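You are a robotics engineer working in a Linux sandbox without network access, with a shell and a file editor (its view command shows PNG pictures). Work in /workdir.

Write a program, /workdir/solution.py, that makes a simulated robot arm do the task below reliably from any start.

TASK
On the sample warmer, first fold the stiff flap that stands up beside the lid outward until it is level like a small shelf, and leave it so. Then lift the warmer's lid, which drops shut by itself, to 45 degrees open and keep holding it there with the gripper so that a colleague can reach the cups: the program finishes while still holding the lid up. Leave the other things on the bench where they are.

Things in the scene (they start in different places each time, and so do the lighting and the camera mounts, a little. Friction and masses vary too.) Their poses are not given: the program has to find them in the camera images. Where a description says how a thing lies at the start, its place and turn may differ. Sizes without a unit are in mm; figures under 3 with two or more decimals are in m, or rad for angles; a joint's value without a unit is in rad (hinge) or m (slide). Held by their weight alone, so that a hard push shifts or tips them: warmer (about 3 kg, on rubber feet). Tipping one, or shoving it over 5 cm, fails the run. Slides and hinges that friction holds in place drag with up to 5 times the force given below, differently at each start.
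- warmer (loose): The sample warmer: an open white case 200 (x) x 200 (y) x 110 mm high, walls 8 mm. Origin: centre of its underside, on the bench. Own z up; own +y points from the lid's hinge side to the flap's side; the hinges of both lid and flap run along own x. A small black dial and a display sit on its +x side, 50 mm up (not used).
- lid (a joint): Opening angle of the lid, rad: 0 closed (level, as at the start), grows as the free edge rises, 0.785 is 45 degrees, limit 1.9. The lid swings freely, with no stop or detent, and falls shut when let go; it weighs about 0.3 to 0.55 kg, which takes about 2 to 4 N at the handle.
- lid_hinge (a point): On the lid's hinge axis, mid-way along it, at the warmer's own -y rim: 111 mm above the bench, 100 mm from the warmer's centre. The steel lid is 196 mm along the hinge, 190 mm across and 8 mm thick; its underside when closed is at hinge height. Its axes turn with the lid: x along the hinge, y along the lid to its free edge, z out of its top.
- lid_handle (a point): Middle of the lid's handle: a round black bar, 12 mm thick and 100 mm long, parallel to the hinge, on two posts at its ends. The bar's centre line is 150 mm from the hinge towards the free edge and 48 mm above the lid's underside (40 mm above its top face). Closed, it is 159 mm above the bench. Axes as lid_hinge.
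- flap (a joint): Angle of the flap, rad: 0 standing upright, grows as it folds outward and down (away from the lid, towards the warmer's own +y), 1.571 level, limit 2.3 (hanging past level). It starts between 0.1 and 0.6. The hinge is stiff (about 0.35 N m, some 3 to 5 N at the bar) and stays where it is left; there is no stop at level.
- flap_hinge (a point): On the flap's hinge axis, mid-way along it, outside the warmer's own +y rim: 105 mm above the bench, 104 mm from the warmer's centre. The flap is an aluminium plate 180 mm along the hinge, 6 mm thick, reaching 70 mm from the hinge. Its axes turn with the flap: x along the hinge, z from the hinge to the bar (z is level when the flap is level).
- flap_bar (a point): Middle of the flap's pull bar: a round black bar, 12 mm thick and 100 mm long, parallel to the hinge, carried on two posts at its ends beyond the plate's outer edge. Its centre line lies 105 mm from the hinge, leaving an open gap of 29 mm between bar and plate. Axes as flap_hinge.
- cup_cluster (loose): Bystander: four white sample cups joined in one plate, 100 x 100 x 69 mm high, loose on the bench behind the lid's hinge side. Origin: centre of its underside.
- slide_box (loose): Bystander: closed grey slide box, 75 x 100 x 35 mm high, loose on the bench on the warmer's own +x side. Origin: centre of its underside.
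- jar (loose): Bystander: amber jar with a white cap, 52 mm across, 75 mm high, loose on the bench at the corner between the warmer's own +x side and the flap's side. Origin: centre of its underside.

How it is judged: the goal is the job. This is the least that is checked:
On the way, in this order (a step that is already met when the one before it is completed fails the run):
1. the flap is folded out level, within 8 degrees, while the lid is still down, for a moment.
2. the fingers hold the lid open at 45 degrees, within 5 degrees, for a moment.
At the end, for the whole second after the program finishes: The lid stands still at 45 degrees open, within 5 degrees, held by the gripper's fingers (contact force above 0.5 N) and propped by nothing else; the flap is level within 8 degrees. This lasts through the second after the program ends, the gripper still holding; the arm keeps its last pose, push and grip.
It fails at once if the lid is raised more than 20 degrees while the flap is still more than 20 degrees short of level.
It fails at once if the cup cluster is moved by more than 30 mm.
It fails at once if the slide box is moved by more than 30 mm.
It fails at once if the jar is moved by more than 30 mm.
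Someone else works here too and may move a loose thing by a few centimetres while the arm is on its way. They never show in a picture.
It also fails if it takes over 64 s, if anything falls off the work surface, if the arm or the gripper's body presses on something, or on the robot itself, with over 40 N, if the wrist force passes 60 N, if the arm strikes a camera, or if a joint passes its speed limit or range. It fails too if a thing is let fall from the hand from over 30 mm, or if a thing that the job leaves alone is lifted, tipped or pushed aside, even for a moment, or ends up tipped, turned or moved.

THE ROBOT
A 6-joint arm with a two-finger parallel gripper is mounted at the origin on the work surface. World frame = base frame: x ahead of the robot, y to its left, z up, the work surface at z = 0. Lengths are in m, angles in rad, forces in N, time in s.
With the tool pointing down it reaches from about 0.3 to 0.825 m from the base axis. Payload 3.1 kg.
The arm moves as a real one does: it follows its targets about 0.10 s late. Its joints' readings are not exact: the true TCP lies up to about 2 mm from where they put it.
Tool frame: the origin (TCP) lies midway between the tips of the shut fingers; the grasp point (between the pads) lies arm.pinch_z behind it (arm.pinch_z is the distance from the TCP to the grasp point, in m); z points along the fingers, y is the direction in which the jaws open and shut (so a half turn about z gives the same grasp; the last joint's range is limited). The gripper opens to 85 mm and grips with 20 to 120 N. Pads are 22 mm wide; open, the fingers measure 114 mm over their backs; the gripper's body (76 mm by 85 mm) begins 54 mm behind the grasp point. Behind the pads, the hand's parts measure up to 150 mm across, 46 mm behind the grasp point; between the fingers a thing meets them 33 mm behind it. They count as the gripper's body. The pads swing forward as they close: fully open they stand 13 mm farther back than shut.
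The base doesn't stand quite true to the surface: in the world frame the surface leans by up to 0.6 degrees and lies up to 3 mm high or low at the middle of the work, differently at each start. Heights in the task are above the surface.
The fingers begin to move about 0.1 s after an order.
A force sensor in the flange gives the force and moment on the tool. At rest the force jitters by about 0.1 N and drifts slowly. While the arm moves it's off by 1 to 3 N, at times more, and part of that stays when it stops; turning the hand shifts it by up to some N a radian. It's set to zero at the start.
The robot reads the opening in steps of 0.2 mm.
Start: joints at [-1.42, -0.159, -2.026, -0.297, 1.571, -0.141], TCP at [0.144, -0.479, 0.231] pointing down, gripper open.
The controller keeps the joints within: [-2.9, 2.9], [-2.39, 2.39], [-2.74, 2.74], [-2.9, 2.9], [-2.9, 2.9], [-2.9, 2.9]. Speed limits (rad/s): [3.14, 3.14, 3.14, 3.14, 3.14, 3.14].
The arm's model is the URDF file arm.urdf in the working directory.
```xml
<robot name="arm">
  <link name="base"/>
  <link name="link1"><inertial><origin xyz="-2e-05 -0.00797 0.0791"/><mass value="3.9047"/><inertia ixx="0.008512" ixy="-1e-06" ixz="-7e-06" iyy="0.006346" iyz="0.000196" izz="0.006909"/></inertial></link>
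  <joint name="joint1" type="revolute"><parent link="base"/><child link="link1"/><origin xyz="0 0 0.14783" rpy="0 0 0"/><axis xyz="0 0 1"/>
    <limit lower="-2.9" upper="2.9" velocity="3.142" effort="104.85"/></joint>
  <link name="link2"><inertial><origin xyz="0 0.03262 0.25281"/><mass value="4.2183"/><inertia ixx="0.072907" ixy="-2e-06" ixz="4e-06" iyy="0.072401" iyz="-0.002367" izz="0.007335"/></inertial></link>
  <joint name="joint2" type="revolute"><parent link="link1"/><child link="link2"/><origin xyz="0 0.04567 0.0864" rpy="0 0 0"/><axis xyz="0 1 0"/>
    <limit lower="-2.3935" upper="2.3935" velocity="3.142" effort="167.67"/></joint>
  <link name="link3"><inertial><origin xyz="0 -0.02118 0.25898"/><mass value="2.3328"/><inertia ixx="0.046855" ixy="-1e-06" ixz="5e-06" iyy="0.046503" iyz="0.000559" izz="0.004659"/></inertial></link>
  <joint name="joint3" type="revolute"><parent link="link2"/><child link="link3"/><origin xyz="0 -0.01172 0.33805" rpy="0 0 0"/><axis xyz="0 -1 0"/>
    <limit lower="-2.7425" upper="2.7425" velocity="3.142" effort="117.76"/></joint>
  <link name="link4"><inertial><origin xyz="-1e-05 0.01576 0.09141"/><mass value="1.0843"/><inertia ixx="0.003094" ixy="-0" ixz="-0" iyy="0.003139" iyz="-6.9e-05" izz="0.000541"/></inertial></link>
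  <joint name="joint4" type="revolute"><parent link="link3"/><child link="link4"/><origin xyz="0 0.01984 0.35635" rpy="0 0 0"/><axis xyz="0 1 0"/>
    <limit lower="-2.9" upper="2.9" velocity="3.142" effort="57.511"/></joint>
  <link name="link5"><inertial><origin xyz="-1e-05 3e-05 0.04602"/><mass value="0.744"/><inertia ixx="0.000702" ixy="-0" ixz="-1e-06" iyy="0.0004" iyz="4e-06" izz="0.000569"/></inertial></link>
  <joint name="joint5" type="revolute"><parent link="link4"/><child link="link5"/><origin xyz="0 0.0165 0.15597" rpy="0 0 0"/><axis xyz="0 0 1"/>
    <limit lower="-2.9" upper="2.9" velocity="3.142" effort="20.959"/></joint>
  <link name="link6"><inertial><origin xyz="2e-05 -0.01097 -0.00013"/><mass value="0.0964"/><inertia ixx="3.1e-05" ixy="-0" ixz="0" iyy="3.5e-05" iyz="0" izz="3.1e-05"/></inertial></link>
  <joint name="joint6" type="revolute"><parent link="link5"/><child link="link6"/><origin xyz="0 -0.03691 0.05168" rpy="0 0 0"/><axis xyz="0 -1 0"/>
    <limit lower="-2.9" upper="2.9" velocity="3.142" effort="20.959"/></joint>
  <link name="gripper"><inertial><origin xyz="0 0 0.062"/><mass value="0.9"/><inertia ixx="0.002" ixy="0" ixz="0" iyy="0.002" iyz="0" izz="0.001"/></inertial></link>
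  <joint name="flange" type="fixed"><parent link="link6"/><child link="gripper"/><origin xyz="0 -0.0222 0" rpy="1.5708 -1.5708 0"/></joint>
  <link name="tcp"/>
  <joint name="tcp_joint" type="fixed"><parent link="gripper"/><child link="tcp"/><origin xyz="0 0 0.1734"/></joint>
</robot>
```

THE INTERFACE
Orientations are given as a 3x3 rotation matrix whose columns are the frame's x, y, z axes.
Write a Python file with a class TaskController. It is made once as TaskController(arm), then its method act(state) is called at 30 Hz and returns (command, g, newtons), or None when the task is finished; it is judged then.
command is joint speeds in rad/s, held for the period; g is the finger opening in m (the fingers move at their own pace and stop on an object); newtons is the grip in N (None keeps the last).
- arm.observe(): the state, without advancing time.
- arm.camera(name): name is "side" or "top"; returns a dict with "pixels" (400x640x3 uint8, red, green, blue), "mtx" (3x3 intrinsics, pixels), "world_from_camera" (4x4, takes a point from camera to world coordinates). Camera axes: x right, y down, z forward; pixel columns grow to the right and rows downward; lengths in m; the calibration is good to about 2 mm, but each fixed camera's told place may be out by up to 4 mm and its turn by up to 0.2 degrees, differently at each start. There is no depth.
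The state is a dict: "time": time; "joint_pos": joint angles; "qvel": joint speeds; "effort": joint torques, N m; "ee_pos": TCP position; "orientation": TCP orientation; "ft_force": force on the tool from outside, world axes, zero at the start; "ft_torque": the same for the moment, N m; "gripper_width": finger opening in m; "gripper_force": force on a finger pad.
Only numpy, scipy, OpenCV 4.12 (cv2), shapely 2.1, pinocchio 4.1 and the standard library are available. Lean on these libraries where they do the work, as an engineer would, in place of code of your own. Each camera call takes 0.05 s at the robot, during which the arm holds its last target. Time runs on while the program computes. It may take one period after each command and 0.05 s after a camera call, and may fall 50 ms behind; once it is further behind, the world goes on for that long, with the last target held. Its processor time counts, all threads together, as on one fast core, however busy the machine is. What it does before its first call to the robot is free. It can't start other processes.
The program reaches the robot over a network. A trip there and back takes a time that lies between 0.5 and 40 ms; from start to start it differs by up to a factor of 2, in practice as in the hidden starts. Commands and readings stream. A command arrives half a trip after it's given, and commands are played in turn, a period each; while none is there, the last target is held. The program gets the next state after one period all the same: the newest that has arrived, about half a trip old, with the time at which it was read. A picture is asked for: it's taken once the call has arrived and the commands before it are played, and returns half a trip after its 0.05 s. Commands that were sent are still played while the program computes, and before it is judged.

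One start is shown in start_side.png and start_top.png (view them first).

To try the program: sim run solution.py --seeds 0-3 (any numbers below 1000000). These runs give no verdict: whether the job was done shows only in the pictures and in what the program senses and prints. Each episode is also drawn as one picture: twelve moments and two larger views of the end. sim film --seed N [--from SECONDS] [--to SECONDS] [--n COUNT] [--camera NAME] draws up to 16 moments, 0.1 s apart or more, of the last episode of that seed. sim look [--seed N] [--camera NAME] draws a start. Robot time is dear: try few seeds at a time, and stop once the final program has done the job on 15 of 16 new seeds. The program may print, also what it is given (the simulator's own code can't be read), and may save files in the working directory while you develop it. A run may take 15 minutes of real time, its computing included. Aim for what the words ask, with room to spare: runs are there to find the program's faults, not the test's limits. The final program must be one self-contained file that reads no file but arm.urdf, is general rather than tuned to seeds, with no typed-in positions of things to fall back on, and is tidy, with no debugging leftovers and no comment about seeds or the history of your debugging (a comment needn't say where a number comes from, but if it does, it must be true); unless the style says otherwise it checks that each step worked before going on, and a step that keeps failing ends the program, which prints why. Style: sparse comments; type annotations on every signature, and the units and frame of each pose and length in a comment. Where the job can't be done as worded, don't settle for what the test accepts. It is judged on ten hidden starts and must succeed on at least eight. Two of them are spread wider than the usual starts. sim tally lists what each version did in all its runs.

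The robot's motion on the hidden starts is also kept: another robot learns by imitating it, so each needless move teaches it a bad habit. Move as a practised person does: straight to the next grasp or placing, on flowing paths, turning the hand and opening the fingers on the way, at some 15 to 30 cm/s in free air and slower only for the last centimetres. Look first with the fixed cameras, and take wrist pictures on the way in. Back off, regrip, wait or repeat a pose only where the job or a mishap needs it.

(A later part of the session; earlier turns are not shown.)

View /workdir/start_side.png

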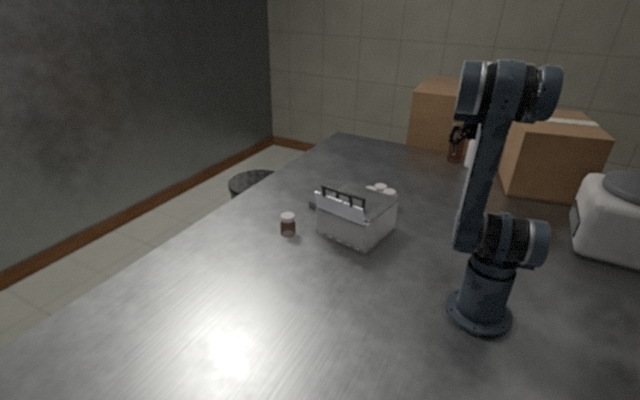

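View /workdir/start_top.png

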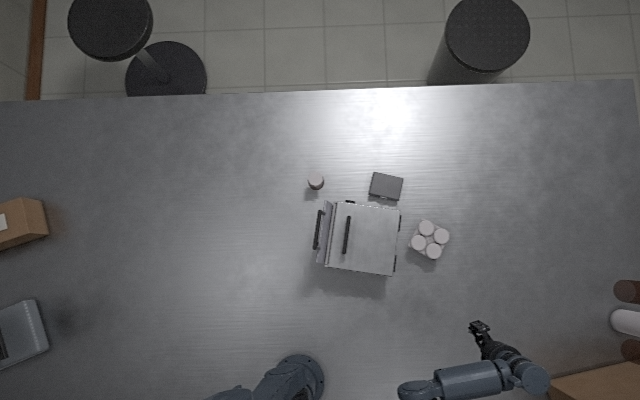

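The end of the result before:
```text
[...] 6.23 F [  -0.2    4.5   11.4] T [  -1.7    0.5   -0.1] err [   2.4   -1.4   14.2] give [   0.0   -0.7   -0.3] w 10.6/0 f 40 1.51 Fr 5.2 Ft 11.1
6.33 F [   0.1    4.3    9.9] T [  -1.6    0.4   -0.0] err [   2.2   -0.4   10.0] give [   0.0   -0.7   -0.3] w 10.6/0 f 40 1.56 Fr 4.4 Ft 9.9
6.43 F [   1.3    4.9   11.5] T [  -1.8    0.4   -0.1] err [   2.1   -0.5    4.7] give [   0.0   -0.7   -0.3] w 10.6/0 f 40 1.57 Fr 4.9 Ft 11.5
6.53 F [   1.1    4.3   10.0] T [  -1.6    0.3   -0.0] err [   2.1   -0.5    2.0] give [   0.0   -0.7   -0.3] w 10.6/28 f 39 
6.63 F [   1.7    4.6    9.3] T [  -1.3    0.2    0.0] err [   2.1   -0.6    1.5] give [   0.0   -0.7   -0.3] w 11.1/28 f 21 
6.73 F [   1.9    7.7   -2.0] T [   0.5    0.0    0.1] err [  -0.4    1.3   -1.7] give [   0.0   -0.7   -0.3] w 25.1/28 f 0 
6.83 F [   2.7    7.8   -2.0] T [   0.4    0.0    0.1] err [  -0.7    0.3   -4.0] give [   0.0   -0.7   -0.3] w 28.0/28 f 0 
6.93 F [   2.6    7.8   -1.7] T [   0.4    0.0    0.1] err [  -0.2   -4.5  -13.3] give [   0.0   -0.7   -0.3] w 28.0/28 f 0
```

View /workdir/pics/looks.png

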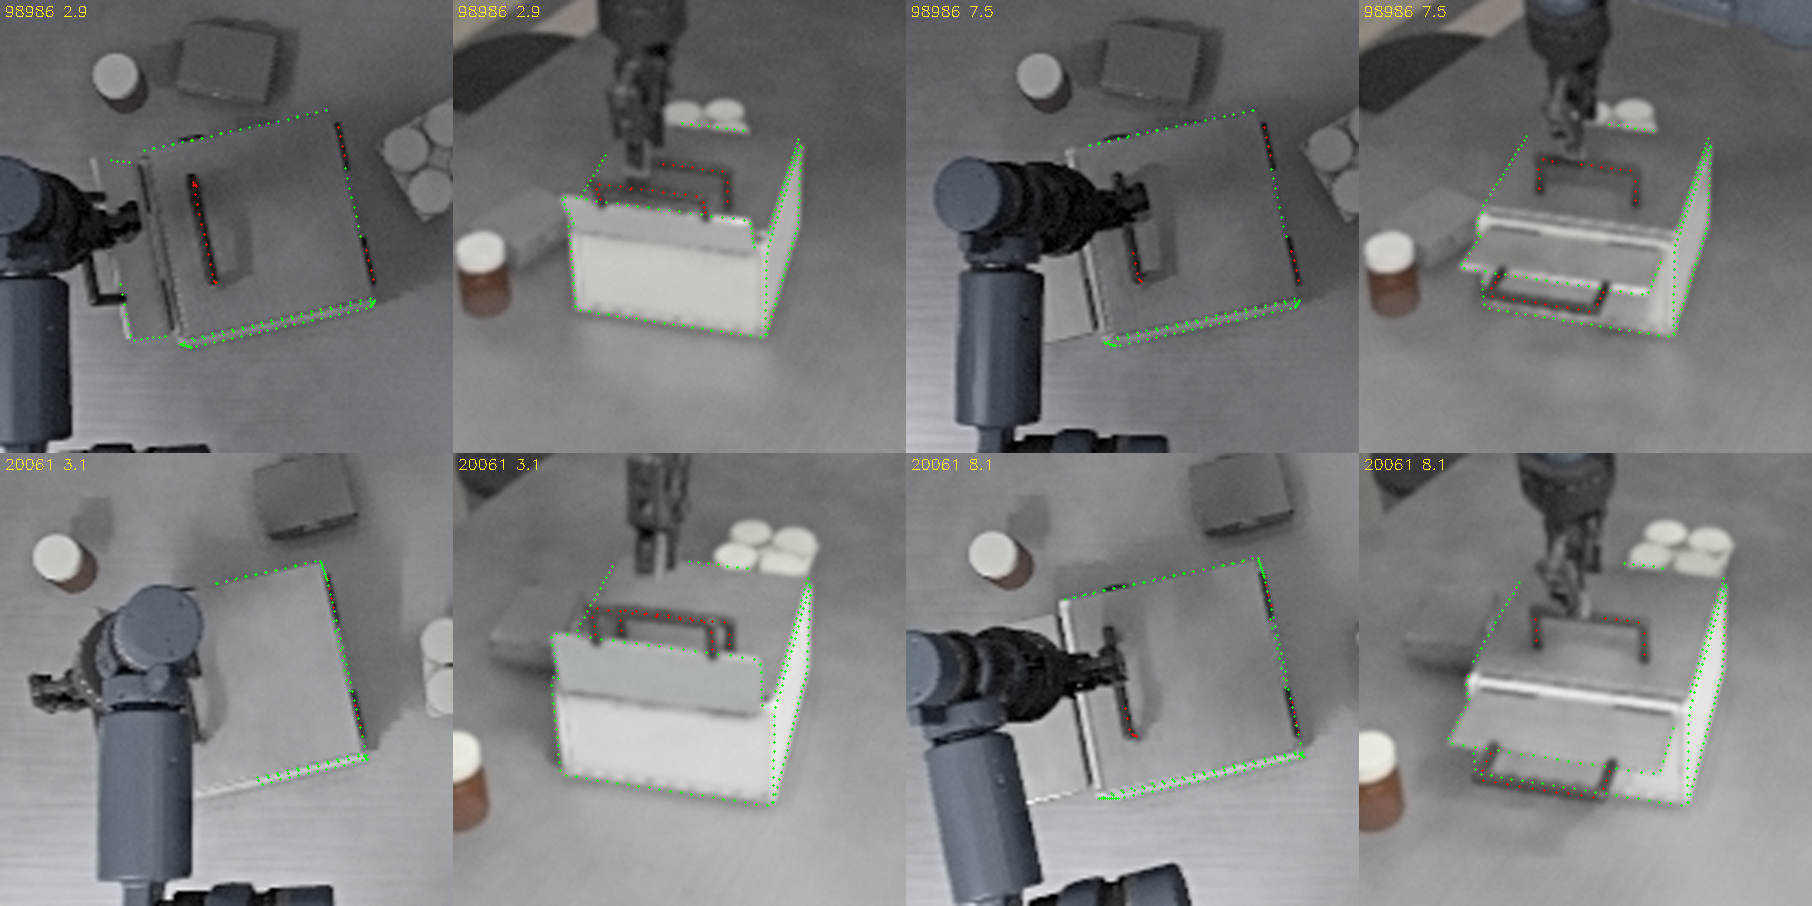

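```bash
cd /workdir; cat > jq.py <<'E'
import pickle,sys,numpy as np
np.set_printoptions(precision=1,suppress=True,linewidth=200,formatter={'float':'{:6.1f}'.format})
for n in sys.argv[1:]:
    log,looks=pickle.load(open(f'data/r{n}.pkl','rb'))
    t=np.array([l['time'] for l in log]);q=np.array([l['q'] for l in log]);m=np.array([l['joint_pos'] for l in log])
    i=np.arange(len(t))
    def E(d): return m-np.array([np.interp(i-d,i,c) for c in q.T]).T
    d=min(np.arange(2,9,.1),key=lambda d:E(d)[15:].std(0).sum()); print(n,'lag steps',d)
    for k in list(range(0,8,2))+list(range(8,len(t),9)): print('%.2f'%t[k],E(d)[k]*1e3,log[k]['qvel']*100,log[k]['ft_force'])
E
python jq.py 98986 20061
```

```text
98986 lag steps 4.3000000000000025
0.00 [  -0.1    0.2    0.1   -0.1   -0.0   -0.1] [   0.0   -0.1   -0.1   -0.2   -0.2   -0.0] [   0.0    0.0    0.0]
0.35 [  -0.1    0.1    0.1   -0.1   -0.0   -0.1] [   0.2   -0.1   -0.0    0.0    0.0    0.0] [   0.0    0.2    0.1]
0.42 [  -0.2   -0.4    0.0   -0.1   -0.0   -0.1] [  -0.1   -2.3    0.0    0.1   -0.2    0.0] [  -0.5   -0.4   -0.4]
0.48 [  -1.4   -1.8    1.0   -1.6   -0.0   -0.6] [   0.5  -11.9   -0.5    0.2   -0.1    8.8] [   0.2   -0.6   -1.9]
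0.55 [  -6.4   -4.4    3.8   -3.5   -3.4    1.1] [  12.1  -29.8   -8.7   14.8  -43.7   14.2] [  -1.1   -1.5   -0.9]
0.85 [  -3.1   -5.5    5.6   -4.3  -10.1   -2.3] [  47.9  -62.7  -27.5   34.8    0.0    4.5] [  -0.4   -1.5    0.1]
1.15 [  -1.9   -5.5    6.3   -4.9  -11.0    1.6] [  61.6  -47.0  -17.3   29.5    1.4  -14.2] [  -1.3   -0.1   -0.3]
1.45 [  -1.1   -4.5    6.8   -6.1  -11.0    1.8] [  74.8  -24.4   -7.6   16.4    1.7  -19.9] [  -4.0   -1.8   -0.4]
1.75 [  -1.0   -3.4    7.2   -6.9  -11.0    2.3] [  81.9    0.0   -0.5    0.4    1.5  -17.3] [  -5.2   -0.4   -1.0]
2.05 [  -1.1   -6.2   -1.9   -1.6  -11.0    2.9] [  80.4   30.2    9.7  -22.2    1.6  -10.1] [  -5.5   -2.7   -0.1]
2.35 [  -1.9   -4.9   -1.1   -2.2  -11.1    3.4] [  70.3   51.4   19.6  -33.2    0.9    0.2] [  -7.7   -4.3   -0.7]
2.65 [  -2.9   -4.0   -0.5   -2.3  -11.1    1.7] [  56.3   64.5   27.7  -37.9    0.4   26.4] [  -7.7   -5.0   -0.1]
3.08 [   2.4   -2.4    3.6   -5.6   -2.8    0.6] [  -0.1    2.0    2.3   -1.9    0.2    0.6] [  -7.6   -4.8   -0.6]
3.38 [   1.2   -0.4   11.9  -12.0   -2.8   -0.0] [   0.2   10.2  -17.8  -26.7   -0.0   -0.0] [  -8.1   -5.1    1.0]
3.68 [   1.5    0.7   11.1   -6.9   -2.8    2.2] [   0.1   12.6  -16.2  -28.2   -0.1    0.2] [  -8.1   -4.7   -0.2]
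3.98 [   0.4   -0.2    8.4   -7.4   -2.8    1.5] [  -0.6    0.1   -0.8   -0.3    0.2   -0.6] [  -8.3   -5.0    0.3]
4.28 [   1.3   -0.5    7.6   -7.7    3.1    0.5] [  -0.0    0.0    0.2   -0.9   -3.6    0.1] [ -11.0    8.7    3.3]
4.58 [  -2.2   -0.2    7.5   -8.5    1.2   -2.9] [   2.4    0.2   -0.3   -1.8   -5.2    0.2] [ -10.7    0.7    2.3]
4.88 [  -9.6   -2.5    9.7  -11.4  -10.0   -1.5] [  42.3   14.9   -8.5  -25.3  -61.8   38.3] [ -18.6   -7.2   16.4]
5.18 [  -7.0   -1.9    9.9  -10.8  -18.7   -2.5] [  35.6   25.9   -3.5  -20.3  -56.2   35.8] [ -18.3   -9.9   15.1]
5.48 [  -6.0   -0.7    9.3   -9.8  -18.7   -5.1] [  26.5   34.8   -0.2  -13.3  -48.7   32.4] [ -14.7   -9.2   10.8]
5.78 [  -5.6   -2.0    5.4  -12.9  -16.4   -6.9] [  15.2   26.7    2.1   -5.8  -38.0   21.3] [  -1.1   -4.5   10.0]
6.08 [  -6.2   -1.7    3.5  -11.7   -7.1   -7.1] [  -1.9    7.2   -3.4    1.4   22.5   -0.1] [  -7.5   -6.1   -0.4]
6.38 [  -2.4    3.6    2.7   -3.4   -3.6   -0.6] [   5.4  -10.2    7.6   31.1    3.2    7.9] [  -7.9   -6.5   -3.6]
6.68 [   0.1    2.8    2.1  -11.4   -0.3   -3.9] [ -33.1  -57.4    4.9   29.8   36.5  -45.0] [  -6.4   -5.2   -1.2]
6.98 [   0.4    4.1    8.9  -10.2   -1.0   -2.2] [ -65.4  -29.4    0.0    0.2   52.0  -70.5] [  -7.9   -4.9   -0.7]
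7.28 [   0.9    3.4   10.7   -5.8   -5.4    1.3] [ -58.0    2.2   -5.2  -25.1   23.3  -52.0] [  -8.3   -5.5   -1.7]
7.71 [  -2.3   -0.8    8.0   -6.4   -3.4    0.7] [   0.2    0.3   -0.9   -1.3    0.0   -0.5] [  -7.9   -4.5   -0.8]
8.01 [   3.5    1.9    5.6  -11.4   -3.7   -0.0] [  -1.8   21.1  -14.4  -34.8    0.1   -3.2] [  -8.5   -5.5   -0.5]
8.31 [   8.4    0.8    6.3   -6.5   -3.3    0.1] [  -4.9   15.7   -7.7  -23.4    0.1   -2.7] [  -8.5   -5.3   -1.0]
8.61 [   1.7   -0.2    6.9   -7.6   -3.5    0.1] [  -1.6    0.1   -0.2    0.0   -0.1   -0.1] [  -8.2   -5.3   -1.2]
8.91 [   0.9   -0.5    6.5   -7.5   -0.0   -0.1] [   0.7   -0.4    0.4    2.1   -1.3   -0.1] [ -12.9    0.2    1.8]
9.21 [  -0.2    0.9    5.7  -10.4    0.5   -1.3] [  -4.7   -1.1    0.8    3.5   10.6   -5.5] [ -16.2   -1.7    6.2]
9.51 [  -0.0    5.8    1.2   -9.8    4.8   -2.7] [ -32.9  -17.2   29.2   62.7   61.1  -30.7] [  -6.5    1.6   -0.7]
9.81 [   1.2    5.8    1.0   -9.0    4.6   -2.6] [ -34.4   -1.4   39.3   69.6   56.7  -35.2] [ -11.5    3.0    4.0]
10.11 [  -1.1    1.4    1.6   -9.7    1.4   -3.0] [ -33.4   15.3   49.7   75.4   50.3  -39.6] [  -3.9   -2.0   -0.5]
10.41 [  -0.1    0.7    1.5  -10.3    0.6   -2.0] [ -27.6   28.0   55.6   74.9   37.4  -40.4] [  -9.4    0.1    5.0]
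10.71 [   0.4   -0.3   -0.1  -13.7   -2.9    0.7] [  -1.0    1.8    3.7    4.7    0.2   -1.4] [  -2.1   -2.9   -0.5]
20061 lag steps 4.600000000000002
0.00 [  -0.1    0.2    0.1   -0.1   -0.0   -0.1] [  -0.1   -0.0   -0.1    0.0    0.2    0.2] [   0.0    0.0    0.0]
0.35 [  -0.1    0.1    0.3   -0.1    0.0   -0.1] [   0.1    0.2    0.1    0.0    0.1    0.1] [  -0.1    0.3    0.3]
0.42 [  -0.1   -0.2    0.2   -0.1    0.0   -0.1] [  -0.0   -1.9   -0.1    0.5    0.1    0.1] [   0.2    0.5   -0.3]
0.48 [  -1.2   -1.7    1.0   -1.1    0.0   -1.0] [  -0.4  -10.7   -0.3    0.0   -0.1   -0.1] [   0.5    0.4   -1.0]
0.55 [  -2.7   -4.5    4.7   -3.5   -5.7    0.8] [  13.0  -32.4   -9.2   13.5   20.6   12.4] [  -0.2   -0.7    1.3]
0.85 [   1.2   -6.8    6.8   -2.5   -7.5   -2.4] [  40.8  -65.7  -24.5   48.0    7.7    3.4] [  -0.6   -0.5   -0.2]
1.15 [   2.3   -6.5    7.8   -2.9   -7.0    1.0] [  50.3  -48.2  -10.5   50.0   14.5  -16.8] [  -0.8   -0.2   -1.8]
1.45 [   3.3   -5.2    8.4   -4.4   -6.8    0.9] [  62.0  -25.1   -0.6   38.7   20.0  -24.8] [   2.7    2.2   -0.8]
1.75 [   4.0   -3.6    1.8   -6.7   -6.7    1.4] [  72.5   -1.1   -0.0   16.3   23.0  -23.4] [   0.9    2.4   -0.7]
2.05 [   4.2   -6.7   -0.6   -3.6   -6.9    2.2] [  76.3   21.9    6.8   -1.3   23.2  -15.9] [   1.6    3.4    0.4]
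2.35 [   3.6   -5.1   -0.4   -3.7   -7.5    3.5] [  72.9   41.2   10.9  -32.7   20.7   -4.1] [   2.0    4.4    0.8]
2.65 [   2.8   -3.8    0.0   -5.0   -8.1    1.1] [  63.9   55.0   15.5  -50.2   15.1   16.4] [   1.9    4.9    1.5]
2.95 [   2.2   -5.6   -1.0   -2.4   -9.1    0.9] [  46.9   48.1   11.9  -48.4    5.2   32.6] [   0.7    4.7    0.7]
3.40 [   4.3   -2.0    0.0   -6.8   -3.7   -0.1] [   0.2    1.9    0.0   -4.1    0.9    1.1] [   1.0    5.1    0.9]
3.70 [  -1.9    1.1    3.5  -11.2   -2.9    1.1] [   9.2   12.2  -23.1  -39.3    0.8   10.4] [   1.4    4.4   -0.3]
4.00 [  -2.0    0.1    4.5   -6.0   -2.7   -0.3] [   4.5    5.4   -8.9  -14.0    0.4    3.6] [   1.2    5.4   -0.2]
4.30 [   1.2   -0.2    1.4   -7.7   -2.3    0.0] [   0.7   -0.1   -0.5    0.1    0.0    0.2] [   1.3    5.2    0.4]
4.60 [  -3.8   -0.1    0.6   -7.9   -4.6    0.2] [   0.7   -0.9   -0.4   -0.1   -0.9   -0.3] [   4.3   -2.8   -1.3]
4.90 [  -1.9   -0.6    0.4  -10.4   -9.0    4.2] [  17.7    1.3   -2.2  -14.4  -25.3   21.0] [  -0.6   -5.7    3.1]
5.20 [  -2.2    0.2    1.6  -10.3  -10.9    3.7] [  46.5   12.7    0.7  -25.6  -66.0   46.7] [   2.1   -5.2    5.8]
5.50 [  -1.8   -0.7   -1.7  -12.9   -9.9    3.1] [  43.6   24.3    8.2   -9.7  -67.3   41.7] [   5.9   -1.6   11.5]
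5.80 [  -1.7    0.2   -2.2  -12.4   -9.1    2.1] [  37.6   32.6   12.0    0.5  -64.3   38.7] [   4.8    1.3    9.7]
6.10 [  -0.9    0.5   -3.5  -14.3   -8.3    0.4] [  28.6   36.7   16.7   15.5  -59.2   37.7] [  -0.8    2.7   11.2]
6.40 [  -1.6   -1.5   -4.9  -15.4   -3.7   -3.7] [  12.9   23.8   11.8   16.0  -33.9   23.0] [  -0.8    4.8   11.8]
6.70 [  -0.9   -0.3   -6.3  -14.6    7.4   -3.7] [   2.4    3.3   -0.5    7.1    8.1    0.0] [  -0.5    6.7   -1.4]
7.00 [   2.3    4.1   -0.2   -3.0    2.1    0.3] [   4.6   -7.1   14.4   33.5    0.2    6.2] [   1.1    7.9   -2.9]
7.30 [  11.2    2.4   -0.1  -11.6    1.2   -2.9] [ -37.8  -58.8   -1.5    5.4   30.3  -45.9] [   0.8    6.8   -3.2]
7.60 [  10.3    2.6    5.7   -4.7    0.8   -2.2] [ -59.6  -44.5  -27.2  -19.3   44.4  -68.0] [   0.5    8.3   -1.0]
7.90 [  10.4    5.5    6.2   -5.8   -4.0    2.2] [ -53.9   -6.3  -24.5  -30.6   16.7  -47.3] [   0.3    7.6    0.3]
8.35 [   3.6    1.4    1.7   -7.0   -1.8    0.7] [  -0.9   -0.6   -1.4   -2.1   -0.0   -0.5] [   0.8    7.6   -0.1]
8.65 [   3.6   -2.8   -1.5  -11.8   -1.8   -0.2] [  -4.7   18.1  -18.7  -35.8   -0.0   -3.9] [   0.4    7.5   -0.3]
8.95 [   3.9   -3.7   -0.1   -6.7   -1.8    0.2] [  -3.6   11.7   -7.9  -19.4   -0.0   -2.7] [   0.6    7.5   -1.1]
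9.25 [   2.6   -1.2    0.5   -7.8   -1.8    0.1] [  -0.2    0.7    0.0    0.2    0.1   -0.1] [   1.4    7.5   -0.1]
9.55 [  -0.2   -0.8    0.6   -7.9   -4.6   -0.2] [   1.1    0.4    0.4    0.5   -2.5    0.0] [  -2.6    7.0    5.8]
9.85 [   1.7    1.4   -0.2  -10.5   -7.7   -2.1] [  -5.4   -2.3   -0.8    0.4   12.9   -8.7] [  -3.4    4.4    6.4]
10.15 [   2.4    5.6   -6.1  -10.7    1.8   -3.4] [ -36.0  -22.5   14.6   39.1   64.3  -34.9] [   6.4    8.3   -0.5]
10.45 [   5.7    6.3   -5.7  -10.1   -0.2   -3.3] [ -36.9  -10.1   22.6   49.2   58.8  -39.2] [   6.0    8.3    0.5]
10.75 [   6.8    5.7   -5.6   -8.5    3.6   -2.3] [ -39.5    0.1   31.3   60.2   54.0  -44.9] [   3.5    8.3   -0.3]
11.05 [   7.8    0.8   -5.6  -10.6   -2.5    2.7] [ -31.1   15.0   35.5   61.0   42.7  -42.9] [   2.1    7.2    3.1]
11.35 [   7.1   -0.5   -5.1  -11.4   -4.2    3.8] [  -2.3    0.7    2.9    3.1    0.1   -2.4] [   2.5    6.9    1.5]
```

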